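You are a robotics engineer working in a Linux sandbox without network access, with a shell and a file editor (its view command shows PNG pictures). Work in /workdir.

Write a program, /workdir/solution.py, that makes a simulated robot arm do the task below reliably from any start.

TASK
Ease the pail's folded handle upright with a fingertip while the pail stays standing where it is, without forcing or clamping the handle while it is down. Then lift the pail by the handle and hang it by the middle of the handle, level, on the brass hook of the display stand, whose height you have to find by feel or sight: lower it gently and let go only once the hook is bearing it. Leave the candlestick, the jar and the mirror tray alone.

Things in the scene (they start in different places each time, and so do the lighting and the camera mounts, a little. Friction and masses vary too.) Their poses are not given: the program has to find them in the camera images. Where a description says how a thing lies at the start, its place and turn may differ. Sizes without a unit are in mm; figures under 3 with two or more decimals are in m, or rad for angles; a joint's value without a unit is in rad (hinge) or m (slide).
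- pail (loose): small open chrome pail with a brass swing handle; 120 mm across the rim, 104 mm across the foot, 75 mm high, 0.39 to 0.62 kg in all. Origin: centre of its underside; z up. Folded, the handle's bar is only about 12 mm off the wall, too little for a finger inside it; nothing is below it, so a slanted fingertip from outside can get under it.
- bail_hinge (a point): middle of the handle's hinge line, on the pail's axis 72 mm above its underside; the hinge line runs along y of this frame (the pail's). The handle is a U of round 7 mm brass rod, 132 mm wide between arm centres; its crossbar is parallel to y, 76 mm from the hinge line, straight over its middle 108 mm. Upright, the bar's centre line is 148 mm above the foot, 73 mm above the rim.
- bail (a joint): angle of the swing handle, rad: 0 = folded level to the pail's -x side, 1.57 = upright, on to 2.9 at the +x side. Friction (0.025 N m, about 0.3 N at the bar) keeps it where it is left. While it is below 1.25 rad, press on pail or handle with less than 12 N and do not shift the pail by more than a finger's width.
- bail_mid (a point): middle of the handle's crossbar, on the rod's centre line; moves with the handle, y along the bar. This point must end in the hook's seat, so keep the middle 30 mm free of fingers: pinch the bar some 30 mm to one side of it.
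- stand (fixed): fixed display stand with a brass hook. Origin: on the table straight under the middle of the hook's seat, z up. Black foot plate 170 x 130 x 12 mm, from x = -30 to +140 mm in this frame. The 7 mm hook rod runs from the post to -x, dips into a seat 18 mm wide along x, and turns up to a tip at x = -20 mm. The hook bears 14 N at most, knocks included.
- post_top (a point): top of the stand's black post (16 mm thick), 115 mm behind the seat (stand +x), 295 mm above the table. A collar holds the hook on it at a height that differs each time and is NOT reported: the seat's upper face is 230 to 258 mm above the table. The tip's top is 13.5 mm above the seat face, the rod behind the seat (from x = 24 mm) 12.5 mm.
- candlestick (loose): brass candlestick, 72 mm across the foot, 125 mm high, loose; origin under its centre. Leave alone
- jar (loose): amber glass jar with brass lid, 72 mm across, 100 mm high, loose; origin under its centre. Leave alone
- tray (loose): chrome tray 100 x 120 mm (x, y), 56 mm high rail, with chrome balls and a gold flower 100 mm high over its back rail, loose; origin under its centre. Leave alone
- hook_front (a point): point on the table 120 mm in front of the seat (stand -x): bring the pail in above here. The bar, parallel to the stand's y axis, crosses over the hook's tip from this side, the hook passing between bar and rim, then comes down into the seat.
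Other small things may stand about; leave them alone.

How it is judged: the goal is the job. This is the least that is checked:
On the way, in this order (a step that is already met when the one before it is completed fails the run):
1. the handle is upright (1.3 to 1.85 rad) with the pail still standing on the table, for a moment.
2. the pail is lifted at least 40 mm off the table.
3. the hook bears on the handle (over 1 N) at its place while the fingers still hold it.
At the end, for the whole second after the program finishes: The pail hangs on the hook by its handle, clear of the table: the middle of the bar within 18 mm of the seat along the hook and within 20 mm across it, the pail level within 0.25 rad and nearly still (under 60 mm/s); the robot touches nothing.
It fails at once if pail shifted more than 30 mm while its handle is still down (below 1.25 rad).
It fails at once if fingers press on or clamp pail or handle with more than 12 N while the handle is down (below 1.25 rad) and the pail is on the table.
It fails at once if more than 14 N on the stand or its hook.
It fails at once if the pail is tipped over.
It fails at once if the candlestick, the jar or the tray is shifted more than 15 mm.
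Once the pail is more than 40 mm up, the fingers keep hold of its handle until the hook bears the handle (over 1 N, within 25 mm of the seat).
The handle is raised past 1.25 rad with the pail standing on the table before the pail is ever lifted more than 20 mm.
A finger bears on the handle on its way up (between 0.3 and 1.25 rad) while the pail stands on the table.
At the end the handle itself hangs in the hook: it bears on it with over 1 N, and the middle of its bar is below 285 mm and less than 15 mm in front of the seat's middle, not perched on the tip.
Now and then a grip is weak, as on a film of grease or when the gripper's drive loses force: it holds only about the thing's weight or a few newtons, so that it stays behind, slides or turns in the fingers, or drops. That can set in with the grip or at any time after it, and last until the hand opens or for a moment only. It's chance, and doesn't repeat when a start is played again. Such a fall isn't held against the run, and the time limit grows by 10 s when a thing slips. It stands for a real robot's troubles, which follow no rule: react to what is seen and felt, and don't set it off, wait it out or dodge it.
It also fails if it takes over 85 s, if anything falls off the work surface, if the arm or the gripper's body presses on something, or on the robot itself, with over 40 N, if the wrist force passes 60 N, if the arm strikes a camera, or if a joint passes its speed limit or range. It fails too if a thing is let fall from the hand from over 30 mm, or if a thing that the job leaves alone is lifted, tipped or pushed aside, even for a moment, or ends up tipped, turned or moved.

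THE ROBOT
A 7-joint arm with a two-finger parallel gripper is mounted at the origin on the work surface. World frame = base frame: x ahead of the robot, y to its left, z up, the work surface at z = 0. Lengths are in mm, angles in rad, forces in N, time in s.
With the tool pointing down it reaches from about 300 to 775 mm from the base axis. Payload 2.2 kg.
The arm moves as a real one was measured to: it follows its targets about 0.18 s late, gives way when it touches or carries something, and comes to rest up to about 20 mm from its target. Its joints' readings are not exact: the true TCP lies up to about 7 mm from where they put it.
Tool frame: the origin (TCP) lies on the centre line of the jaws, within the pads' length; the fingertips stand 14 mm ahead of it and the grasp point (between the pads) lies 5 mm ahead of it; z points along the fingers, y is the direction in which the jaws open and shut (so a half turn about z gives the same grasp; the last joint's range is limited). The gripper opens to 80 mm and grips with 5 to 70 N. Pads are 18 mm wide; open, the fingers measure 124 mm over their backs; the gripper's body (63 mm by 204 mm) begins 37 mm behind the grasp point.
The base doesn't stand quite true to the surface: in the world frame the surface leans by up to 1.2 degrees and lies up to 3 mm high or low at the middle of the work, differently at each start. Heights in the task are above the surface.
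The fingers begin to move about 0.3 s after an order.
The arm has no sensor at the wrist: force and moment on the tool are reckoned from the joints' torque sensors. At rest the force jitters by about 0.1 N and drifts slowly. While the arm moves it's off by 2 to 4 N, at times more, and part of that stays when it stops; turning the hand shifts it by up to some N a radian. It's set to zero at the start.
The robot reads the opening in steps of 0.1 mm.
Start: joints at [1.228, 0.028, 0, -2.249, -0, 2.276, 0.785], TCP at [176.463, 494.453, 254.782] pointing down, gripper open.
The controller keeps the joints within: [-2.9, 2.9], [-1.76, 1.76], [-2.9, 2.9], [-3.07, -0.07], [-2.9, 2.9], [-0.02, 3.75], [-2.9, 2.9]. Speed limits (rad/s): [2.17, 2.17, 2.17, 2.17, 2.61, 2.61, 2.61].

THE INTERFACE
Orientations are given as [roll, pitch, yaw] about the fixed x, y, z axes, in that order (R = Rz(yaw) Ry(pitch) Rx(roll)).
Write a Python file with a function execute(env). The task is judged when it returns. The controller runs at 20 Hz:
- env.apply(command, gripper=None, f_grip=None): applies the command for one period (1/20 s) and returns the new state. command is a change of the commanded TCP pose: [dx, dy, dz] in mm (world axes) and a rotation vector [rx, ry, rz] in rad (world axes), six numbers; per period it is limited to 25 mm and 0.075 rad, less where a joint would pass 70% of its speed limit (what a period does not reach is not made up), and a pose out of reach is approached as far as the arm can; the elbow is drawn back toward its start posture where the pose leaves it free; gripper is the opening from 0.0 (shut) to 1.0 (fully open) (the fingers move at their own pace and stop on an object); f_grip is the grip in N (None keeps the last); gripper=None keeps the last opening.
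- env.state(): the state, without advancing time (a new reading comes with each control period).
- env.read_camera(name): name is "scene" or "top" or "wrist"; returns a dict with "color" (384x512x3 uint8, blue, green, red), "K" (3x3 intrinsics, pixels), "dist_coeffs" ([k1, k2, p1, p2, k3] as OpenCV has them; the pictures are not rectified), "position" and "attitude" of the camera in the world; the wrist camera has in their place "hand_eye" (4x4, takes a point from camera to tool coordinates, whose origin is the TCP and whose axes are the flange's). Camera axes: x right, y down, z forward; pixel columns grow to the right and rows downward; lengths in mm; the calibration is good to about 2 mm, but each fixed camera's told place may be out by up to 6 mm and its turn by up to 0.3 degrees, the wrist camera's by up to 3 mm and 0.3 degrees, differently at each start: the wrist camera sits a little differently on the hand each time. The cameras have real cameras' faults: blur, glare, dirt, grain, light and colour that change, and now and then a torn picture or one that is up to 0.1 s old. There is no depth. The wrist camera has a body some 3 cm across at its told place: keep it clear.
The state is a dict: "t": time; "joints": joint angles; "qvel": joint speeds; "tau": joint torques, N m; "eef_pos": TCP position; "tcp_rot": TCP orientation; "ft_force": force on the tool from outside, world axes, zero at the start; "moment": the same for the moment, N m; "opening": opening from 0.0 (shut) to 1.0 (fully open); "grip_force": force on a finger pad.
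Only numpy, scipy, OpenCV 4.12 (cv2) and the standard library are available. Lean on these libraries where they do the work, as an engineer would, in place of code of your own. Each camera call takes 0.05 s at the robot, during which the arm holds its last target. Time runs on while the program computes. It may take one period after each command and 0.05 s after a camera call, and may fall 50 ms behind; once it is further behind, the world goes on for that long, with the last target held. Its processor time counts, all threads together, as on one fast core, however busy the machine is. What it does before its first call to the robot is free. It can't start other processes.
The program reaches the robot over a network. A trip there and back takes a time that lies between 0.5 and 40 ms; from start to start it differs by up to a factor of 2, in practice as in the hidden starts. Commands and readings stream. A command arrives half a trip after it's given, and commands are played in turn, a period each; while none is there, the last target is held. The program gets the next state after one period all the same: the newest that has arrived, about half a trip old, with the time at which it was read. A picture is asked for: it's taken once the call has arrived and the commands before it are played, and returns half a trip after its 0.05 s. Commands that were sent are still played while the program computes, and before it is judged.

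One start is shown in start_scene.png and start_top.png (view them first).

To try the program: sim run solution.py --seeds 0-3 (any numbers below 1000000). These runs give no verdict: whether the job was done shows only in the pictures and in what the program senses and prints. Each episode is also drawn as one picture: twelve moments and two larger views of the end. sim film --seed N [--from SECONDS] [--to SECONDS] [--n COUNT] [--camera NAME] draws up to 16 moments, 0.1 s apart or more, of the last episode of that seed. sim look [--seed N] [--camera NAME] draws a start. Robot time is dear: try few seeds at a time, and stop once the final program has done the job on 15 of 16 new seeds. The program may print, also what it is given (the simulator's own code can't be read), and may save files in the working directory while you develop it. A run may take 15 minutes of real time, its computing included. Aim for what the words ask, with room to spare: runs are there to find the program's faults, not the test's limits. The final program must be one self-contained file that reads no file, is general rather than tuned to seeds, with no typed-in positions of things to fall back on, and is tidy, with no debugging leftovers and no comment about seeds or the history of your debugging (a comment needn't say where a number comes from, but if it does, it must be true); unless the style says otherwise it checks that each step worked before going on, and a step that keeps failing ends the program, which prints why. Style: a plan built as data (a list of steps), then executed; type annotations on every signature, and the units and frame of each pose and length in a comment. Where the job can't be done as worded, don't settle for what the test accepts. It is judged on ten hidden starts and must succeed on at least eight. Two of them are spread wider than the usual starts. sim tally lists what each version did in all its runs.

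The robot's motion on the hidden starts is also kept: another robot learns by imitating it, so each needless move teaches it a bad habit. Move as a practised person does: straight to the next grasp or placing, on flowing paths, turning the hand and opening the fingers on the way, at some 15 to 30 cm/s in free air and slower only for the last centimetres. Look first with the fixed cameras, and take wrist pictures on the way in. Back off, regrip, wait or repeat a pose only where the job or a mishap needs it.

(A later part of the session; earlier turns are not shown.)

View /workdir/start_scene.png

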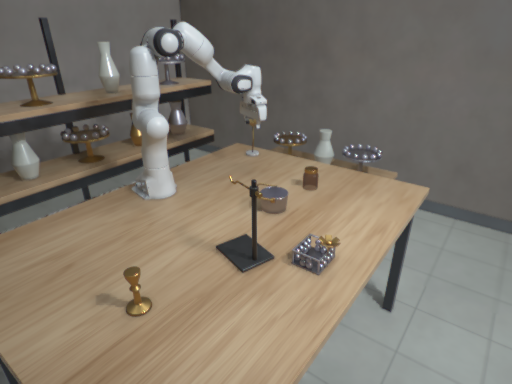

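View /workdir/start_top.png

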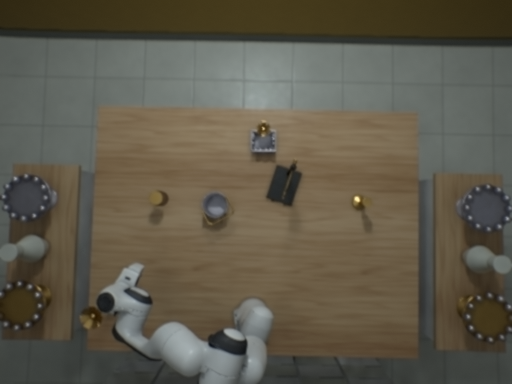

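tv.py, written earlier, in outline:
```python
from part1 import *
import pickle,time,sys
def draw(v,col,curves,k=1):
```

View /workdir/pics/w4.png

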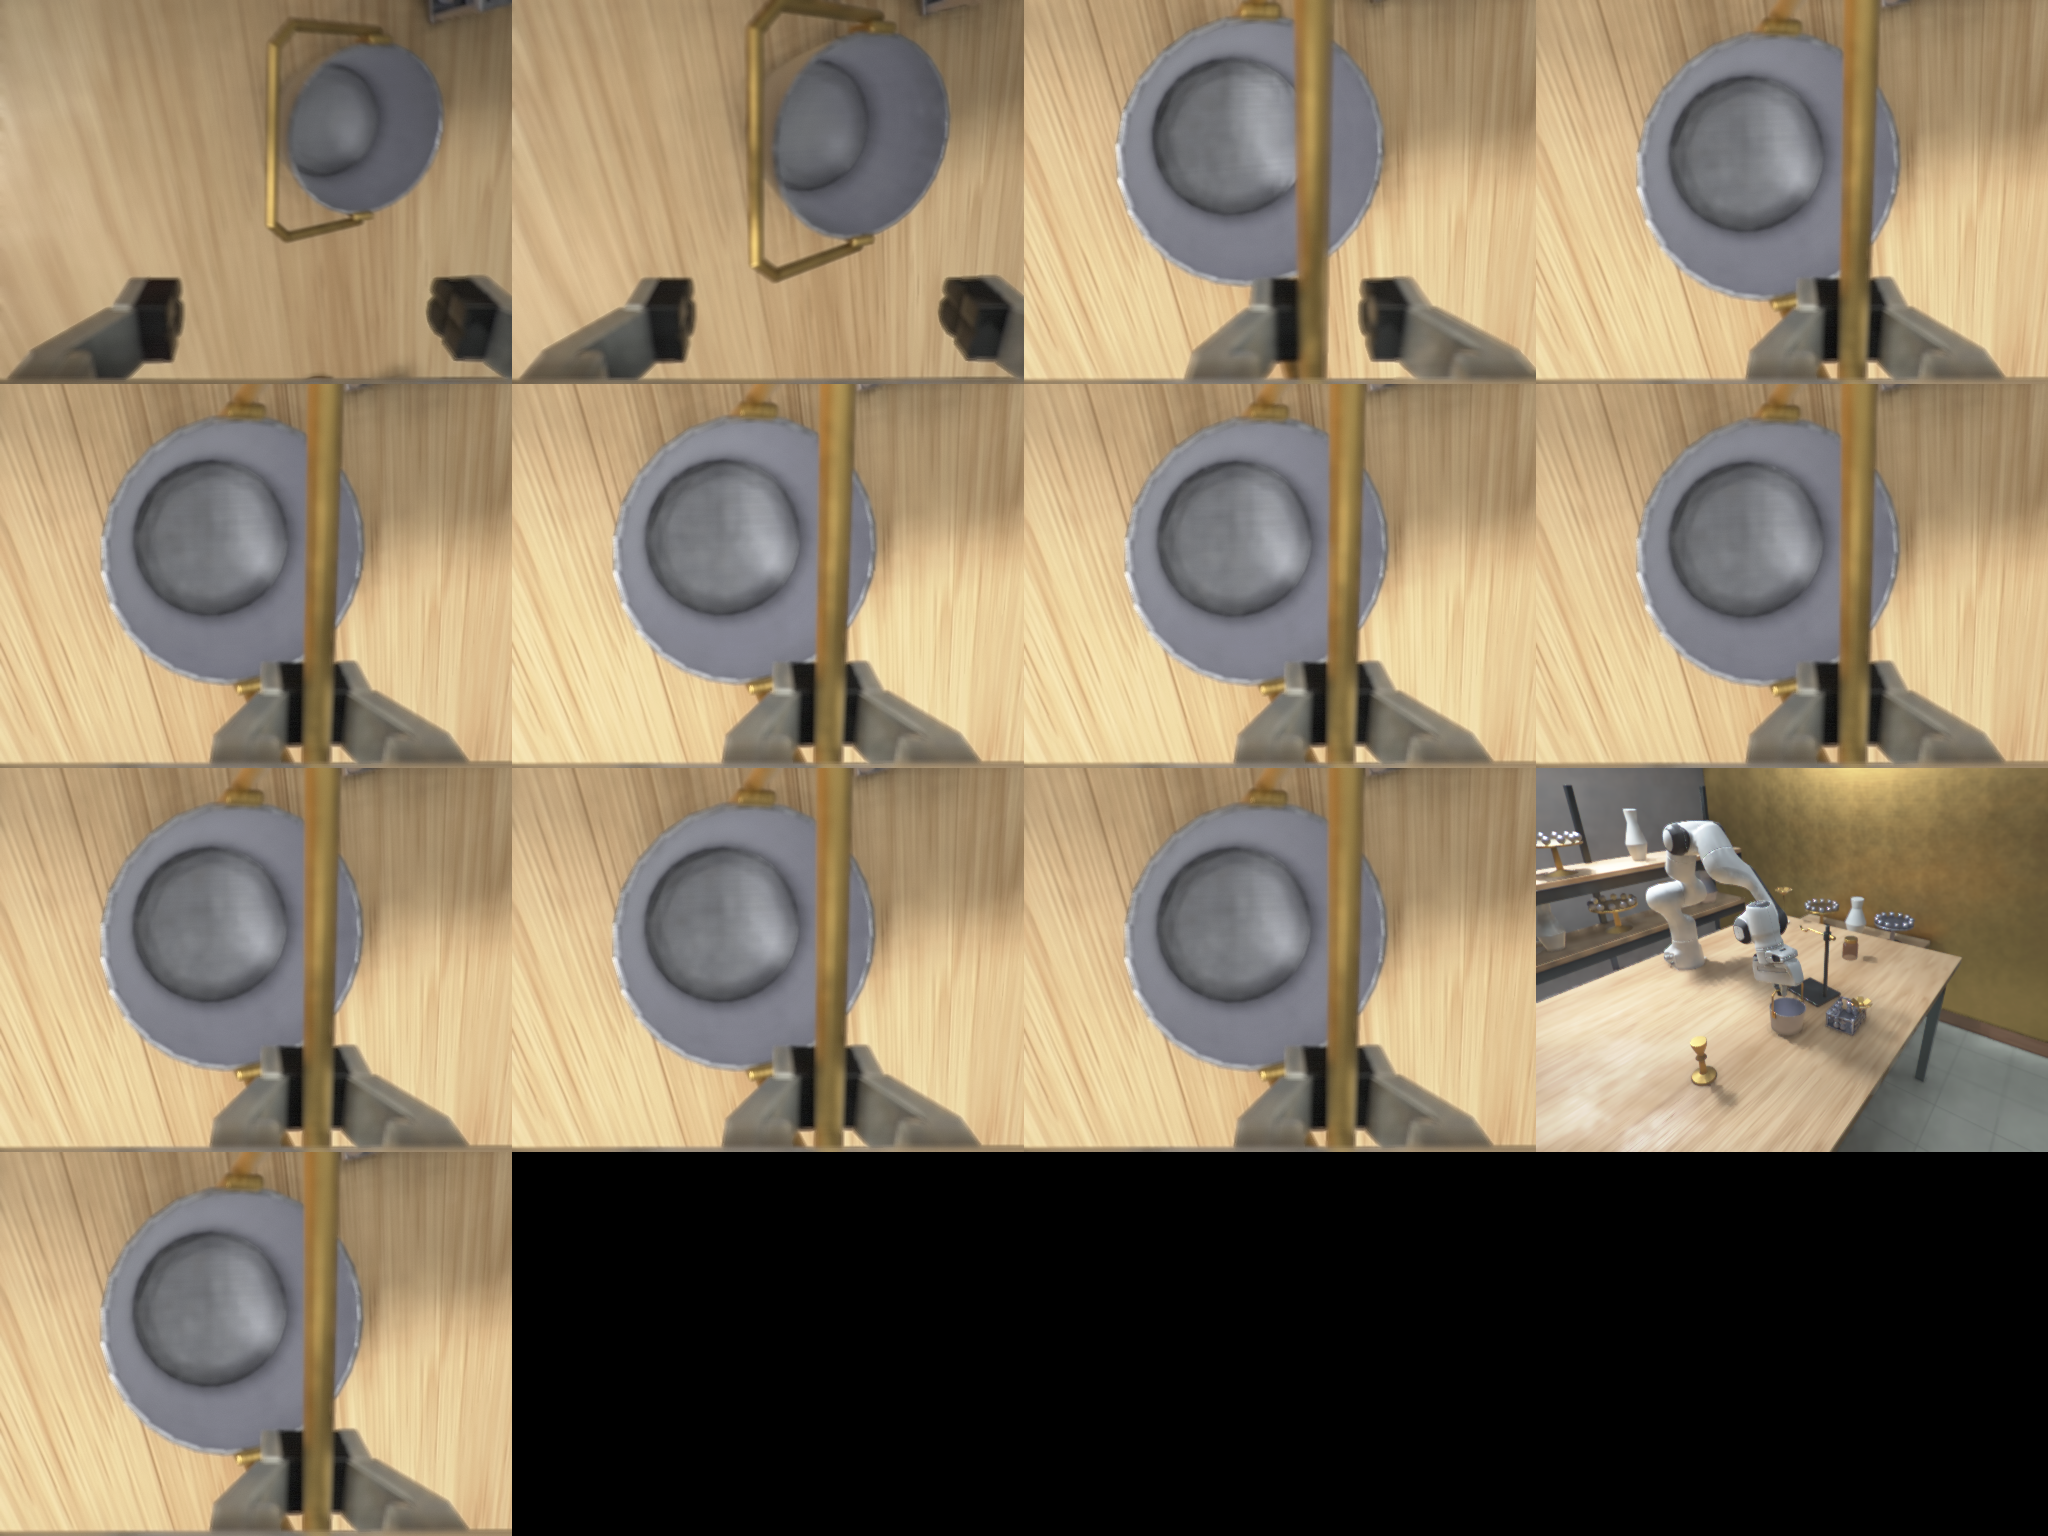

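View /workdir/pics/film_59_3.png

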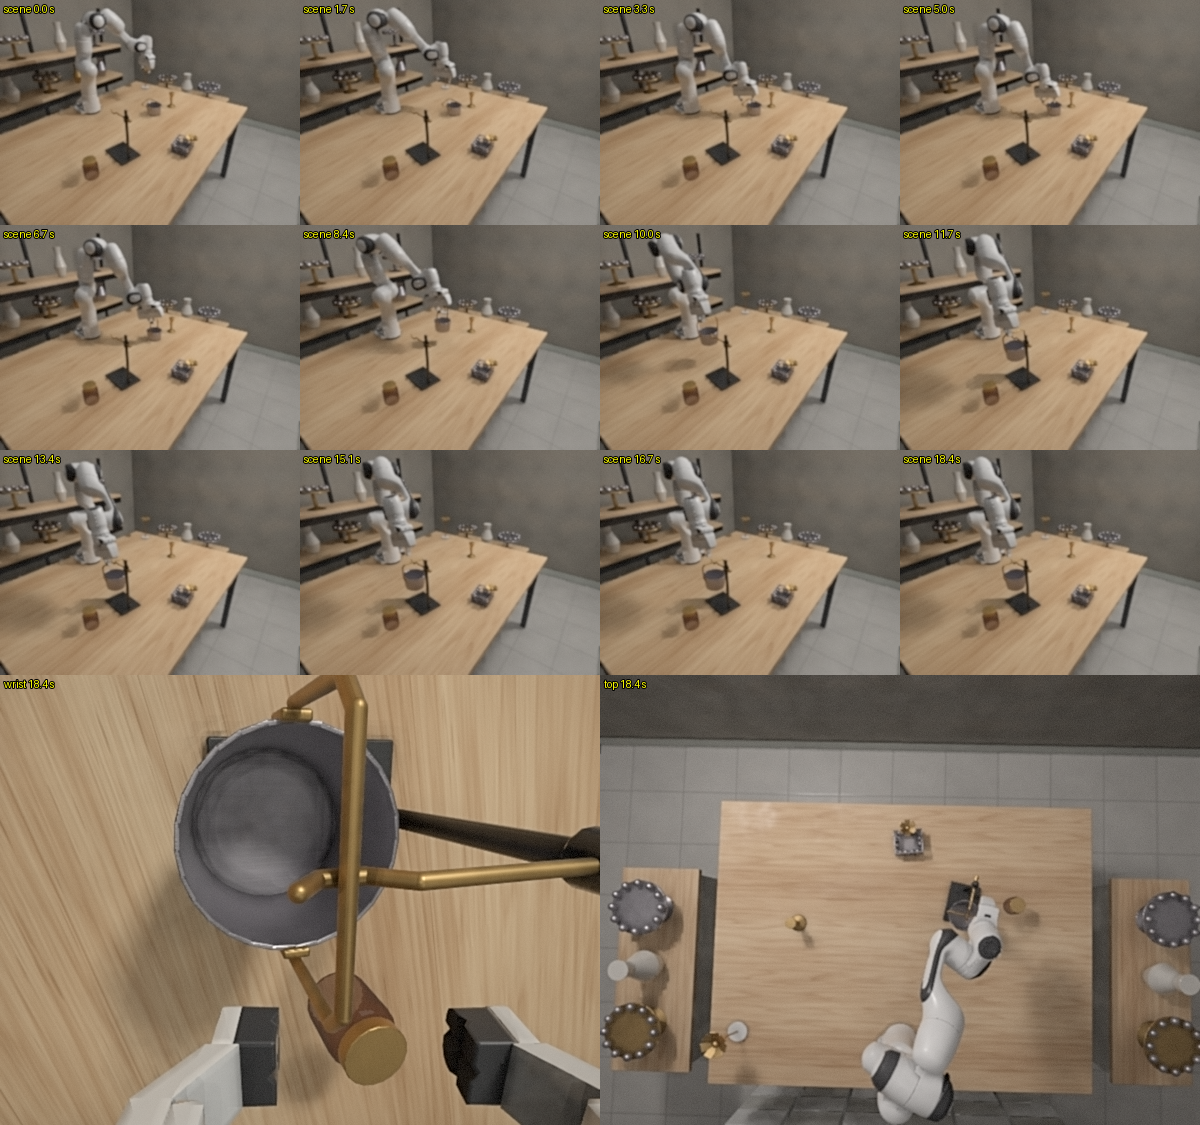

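```bash
cd /workdir; cat > cal.py <<'E'
from tv import *
shots=[pickle.load(open(f'data/s{s}.pkl','rb'))['wrist'][0] for s in range(12)]+[pickle.load(open('data/e20.pkl','rb'))['pics'][0][0]]
def mk(par):
    out=[]
    for g,(xt,yb,xb) in zip((-1,1),par):
        for a,b in (([xt,42,14],[xt,48,14]),([-7.5,yb,12.5],[-2.5,yb,12.5]),([xb,48,-4],[xb,42,-4])):
            p=np.linspace(a,b,6)*[1,g,1];out.append(p[::g])
    return out
for sign in (1,-1):
  par=np.array([[3.3,39,-13],[3.3,39,-13.]])
  for it in range(3):
    P=mk(par);model=lambda f:[Curve(placed(f,p[::sign]),'black') for p in P];R=[];Fs=[];Ss=[];ims=[]
    for sh in shots:
        v=View([sh],np.eye(4));f=refine([v],model,np.zeros(7),(2,2,2,1e-4,1e-4,1e-4,1),(14,6,3));Fs.append(f[:3]);Ss.append(support([v],model(f)))
        R.append([np.median((match(v,c,5)[:,:2]-v.project(c.points)),0) for c in model(f)]);im=draw(v,sh['color'],model(f),3);ims.append(np.hstack([im[270*3:,110*3:210*3],im[270*3:,412*3:]]))
    break
  print(sign,np.mean(Ss))
  if np.mean(Ss)>.4:
    print(np.c_[Fs,Ss],np.mean(Fs,0),np.std(Fs,0),np.median(R,0));cv2.imwrite('pics/z.png',np.vstack([np.hstack(ims[i:i+3]) for i in range(0,12,3)]))
# picture timing
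for s in range(0,4):
    d=pickle.load(open(f'data/r{s}.pkl','rb'));vs=[View([f[0] for f in d['fixed'][i:i+2]]) for i in(0,2)];p=find_pail(vs);st=find_stand(vs)
    for i in (0,1,3,5,6):
        sh,a,b=d['pics'][i];v=View([sh],tool(a));q=rim_middle(sight_pail(v,p)) if i<4 else seat_middle(sight_stand(v,st))
        print(s,i,'%.3f'%(b['t']-a['t']),q,b['eef_pos']-a['eef_pos'])
E
OMP_NUM_THREADS=1 python3 cal.py
```

View /workdir/pics/z.png

```text
1 -0.062853456
-1 0.6750412
[[-2.56 -0.24  2.05  0.62]
 [ 3.35 -1.69 -2.67  0.62]
 [ 0.52  0.73 -1.98  0.70]
 [ 0.02 -0.59  0.85  0.71]
 [ 2.99  0.24 -0.15  0.74]
 [ 4.61  1.02 -0.96  0.78]
 [-1.54 -0.79  1.34  0.61]
 [ 2.56 -0.61 -3.01  0.76]
 [-2.83  3.61  3.71  0.63]
 [-1.25 -0.38  2.50  0.64]
 [ 0.73 -1.72 -1.24  0.72]
 [-3.16 -0.34  3.37  0.65]
 [-2.57 -1.74  3.88  0.60]] [ 0.07 -0.19  0.59] [2.54 1.38 2.34] [[-0.00  0.15]
 [-0.01  0.00]
 [ 0.00 -0.43]
 [ 0.00  0.76]
 [ 0.16  0.03]
 [ 0.01 -2.51]]
0 0 0.067 [ 638.41 -195.02   80.60] [ 4.21 -3.65 -7.97]
0 1 0.058 [ 640.76 -194.49   81.19] [ 1.66 -0.89 -3.31]
0 3 0.058 [ 640.82 -196.40   79.83] [ 0.00  0.01 -0.00]
0 5 0.067 [581.11 149.76 260.07] [ 6.43 -0.92 -0.44]
0 6 0.067 [583.36 148.77 260.21] [-0.75  0.30 -3.57]
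1 0 0.058 [643.76 245.94  76.82] [ 5.32 -1.32 -6.56]
1 1 0.058 [643.89 247.43  77.77] [ 3.74  1.74 -3.49]
1 3 0.067 [645.35 246.70  76.68] [-0.01  0.01 -0.00]
1 5 0.058 [ 590.49 -118.78  245.33] [6.32 1.50 0.55]
1 6 0.067 [ 588.79 -118.80  246.07] [-0.53  1.06 -2.24]
2 0 0.067 [ 658.48 -150.60   77.37] [ 4.61 -4.38 -7.09]
2 1 0.058 [ 660.32 -150.08   77.53] [ 3.70 -1.04 -3.43]
2 3 0.067 [ 661.50 -151.65   76.33] [ 0.03 -0.02 -0.02]
2 5 0.067 [599.47 148.45 256.48] [ 6.37 -4.36  1.41]
2 6 0.058 [595.65 152.38 264.36] [-0.98  0.86 -2.29]
3 0 0.067 [436.87 254.33  76.56] [ 4.08 -3.54 -6.98]
3 1 0.067 [436.78 254.95  77.11] [ 0.90  2.19 -6.04]
3 3 0.067 [440.06 254.81  75.00] [ 0.03 -0.08 -0.01]
3 5 0.067 [ 516.95 -241.38  237.56] [7.06 0.62 0.25]
3 6 0.067 [ 518.85 -240.28  240.38] [-1.58 -1.04 -2.10]
```

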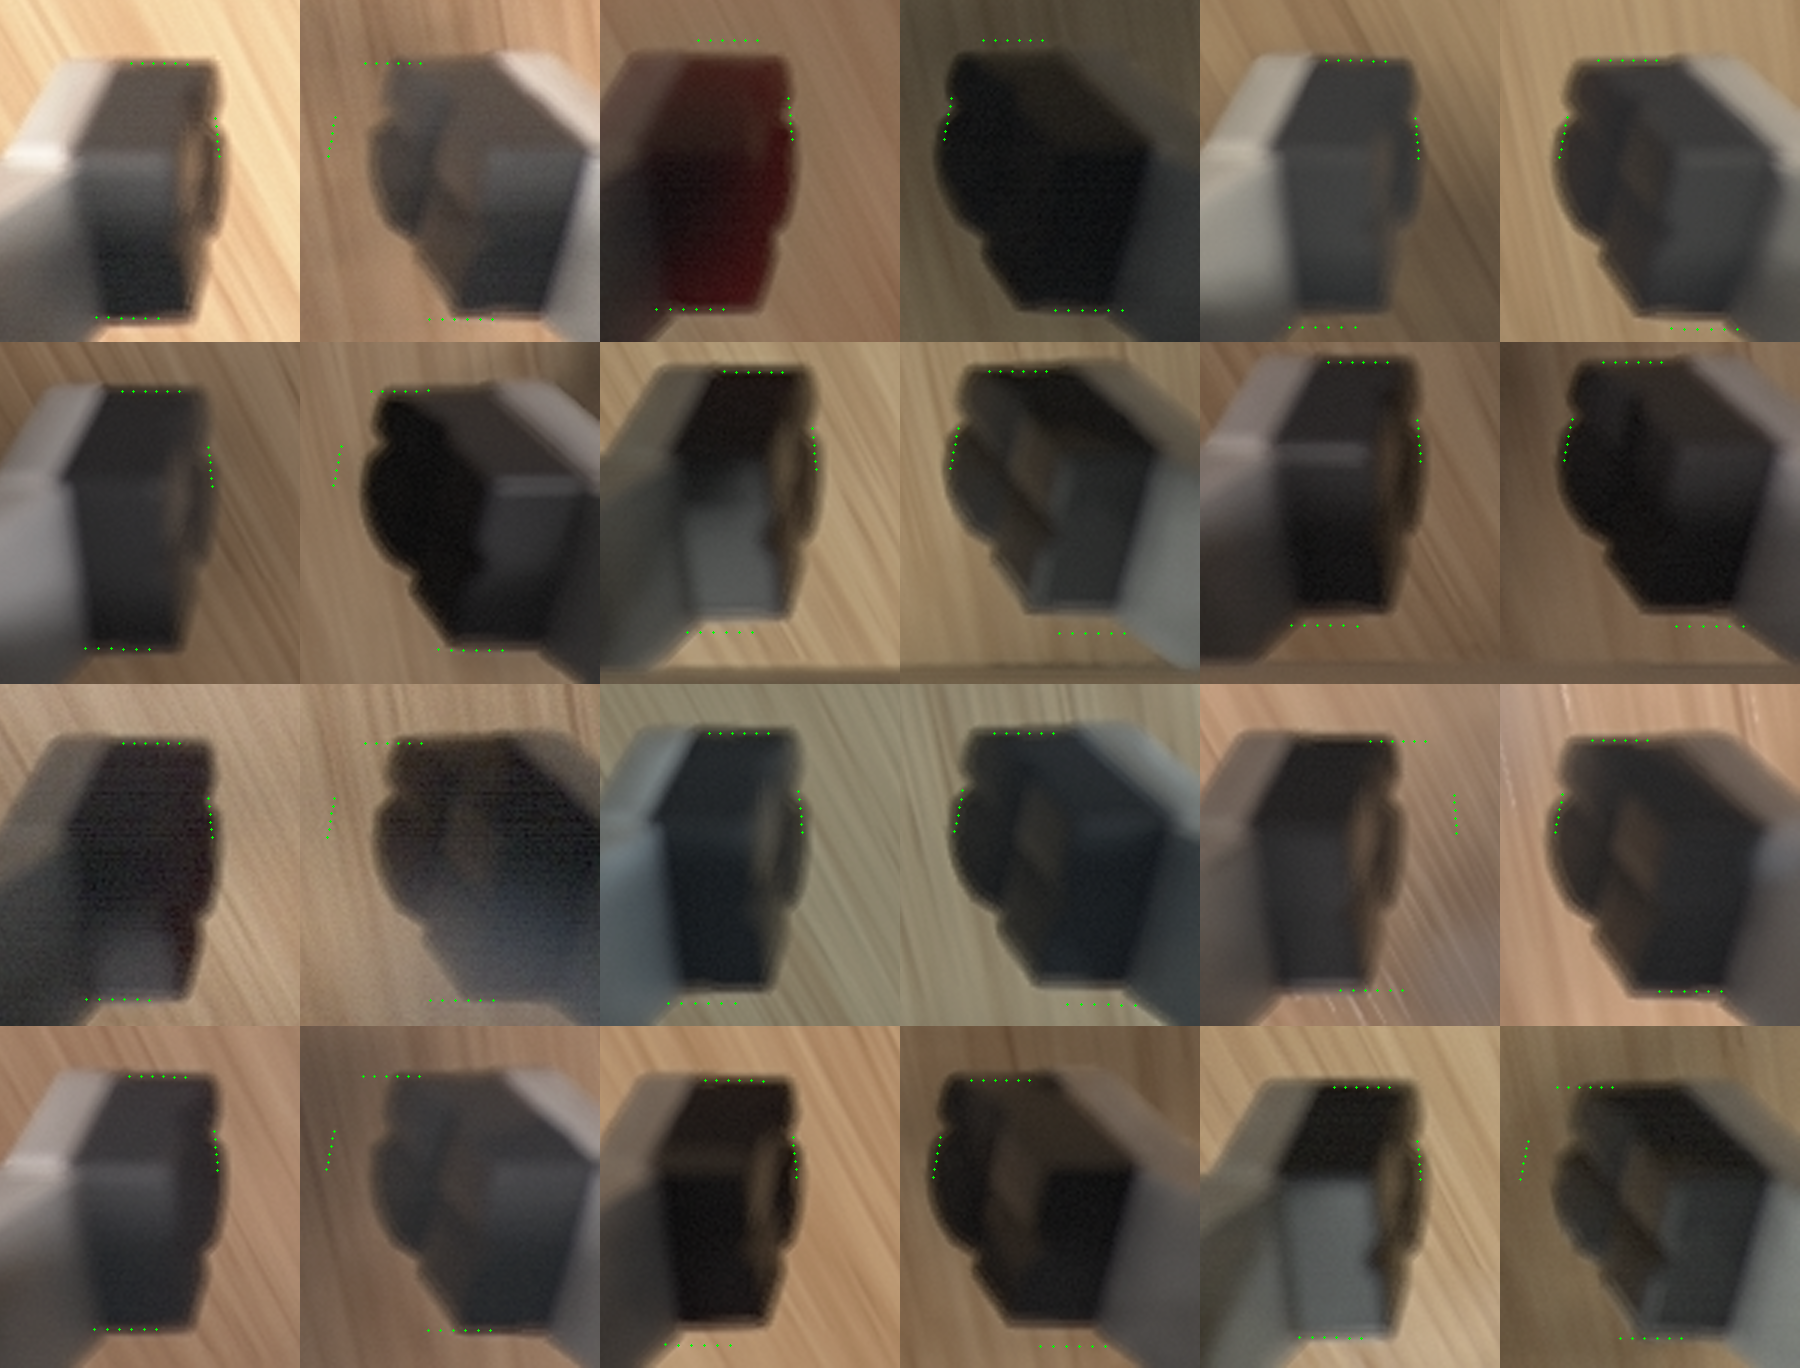

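```bash
cd /workdir; cat > cal.py <<'E'
from tv import *
shots=[pickle.load(open(f'data/s{s}.pkl','rb'))['wrist'][0] for s in range(12)]+[pickle.load(open('data/e20.pkl','rb'))['pics'][0][0]]
v=View([shots[7]],np.eye(4))
def back(u,z):
    n=cv2.undistortPoints(np.array([[u]],float),v.matrix,v.distortion)[0,0];d=v.pose[:3,:3]@np.r_[n,1];return v.pose[:3,3]+d*(z-v.pose[2,3])/d[2]
L=lambda x,y:(110+(x-600)/3-.33,270+(y-684)/3-.33);Rr=lambda x,y:(412+(x-900)/3-.33,270+(y-684)/3-.33)
segs=[(L(785,728),L(715,728),14),(L(806,875),L(808,810),10),(Rr(1065,727),Rr(995,727),14),(Rr(953,810),Rr(957,865),10)]
E=np.array([[back(a,z),back(b,z)] for a,b,z in segs])
for it in range(4):
    model=lambda f:[Curve(placed(f,np.linspace(a,b,8)),'black') for a,b in E];Fs=[];Ss=[];ims=[];RR=[]
    for sh in shots:
        v=View([sh],np.eye(4));g=np.arange(-4,4.1,1);f=search([v],model,np.zeros(7),{X:g,Y:g});f=refine([v],model,f,(3,3,3,1e-4,1e-4,1e-4,1),(9,5,3));Fs.append(f[:3]);Ss.append(support([v],model(f)))
        im=draw(v,sh['color'],model(f),3);ims.append(np.hstack([im[270*3:,110*3:210*3],im[270*3:,412*3:]]))
    if it<3:E=(E+np.mean(Fs,0)).round(1)
print(E.tolist());print(np.c_[Fs,Ss],np.mean(Fs,0),np.std(Fs,0));cv2.imwrite('pics/z.png',np.vstack([np.hstack(ims[i:i+3]) for i in range(0,12,3)]))
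for s in range(5):
    d=pickle.load(open(f'data/r{s}.pkl','rb'))
    for i in (0,1):
        v=View([d['pics'][i][0]],np.eye(4));f=search([v],model,np.zeros(7),{X:g,Y:g});print(s,refine([v],model,f,(3,3,3,1e-4,1e-4,1e-4,1),(9,5,3))[:3])
E
OMP_NUM_THREADS=1 python3 cal.py
```

View /workdir/pics/z.png

```text
[[[4.2, -41.3, 13.1], [4.1, -48.6, 13.1]], [[-11.1, -39.4, 9.1], [-2.9, -38.6, 9.1]], [[4.2, 51.0, 13.1], [4.3, 43.6, 13.1]], [[-3.0, 38.5, 9.1], [-9.9, 40.1, 9.1]]]
[[-0.88  1.18 -0.90  0.84]
 [-0.57 -2.09 -0.56  0.79]
 [-1.78  0.64  0.63  0.93]
 [ 0.79  0.44 -0.74  0.91]
 [ 0.87  0.13  2.70  0.94]
 [ 2.51  0.86  1.87  0.91]
 [ 0.71  0.83 -2.43  0.93]
 [ 0.46 -0.76 -0.33  0.95]
 [-0.05 -1.13 -1.09  0.91]
 [ 0.62  1.14 -0.84  0.91]
 [-1.39 -1.88  1.20  0.92]
 [-2.16  0.70  1.28  0.91]
 [ 0.67  0.18 -1.28  0.96]] [-0.02  0.02 -0.04] [1.24 1.08 1.40]
0 [-0.97  1.07 -0.75]
0 [-1.04  1.09 -0.95]
1 [-0.42 -2.19 -0.68]
1 [-0.54 -2.09 -0.60]
2 [-1.55  0.35  0.30]
2 [-1.60  0.41  0.33]
3 [ 0.93  0.34 -1.14]
3 [ 0.81  0.35 -1.04]
4 [1.08 0.04 2.45]
4 [0.99 0.03 2.46]
```

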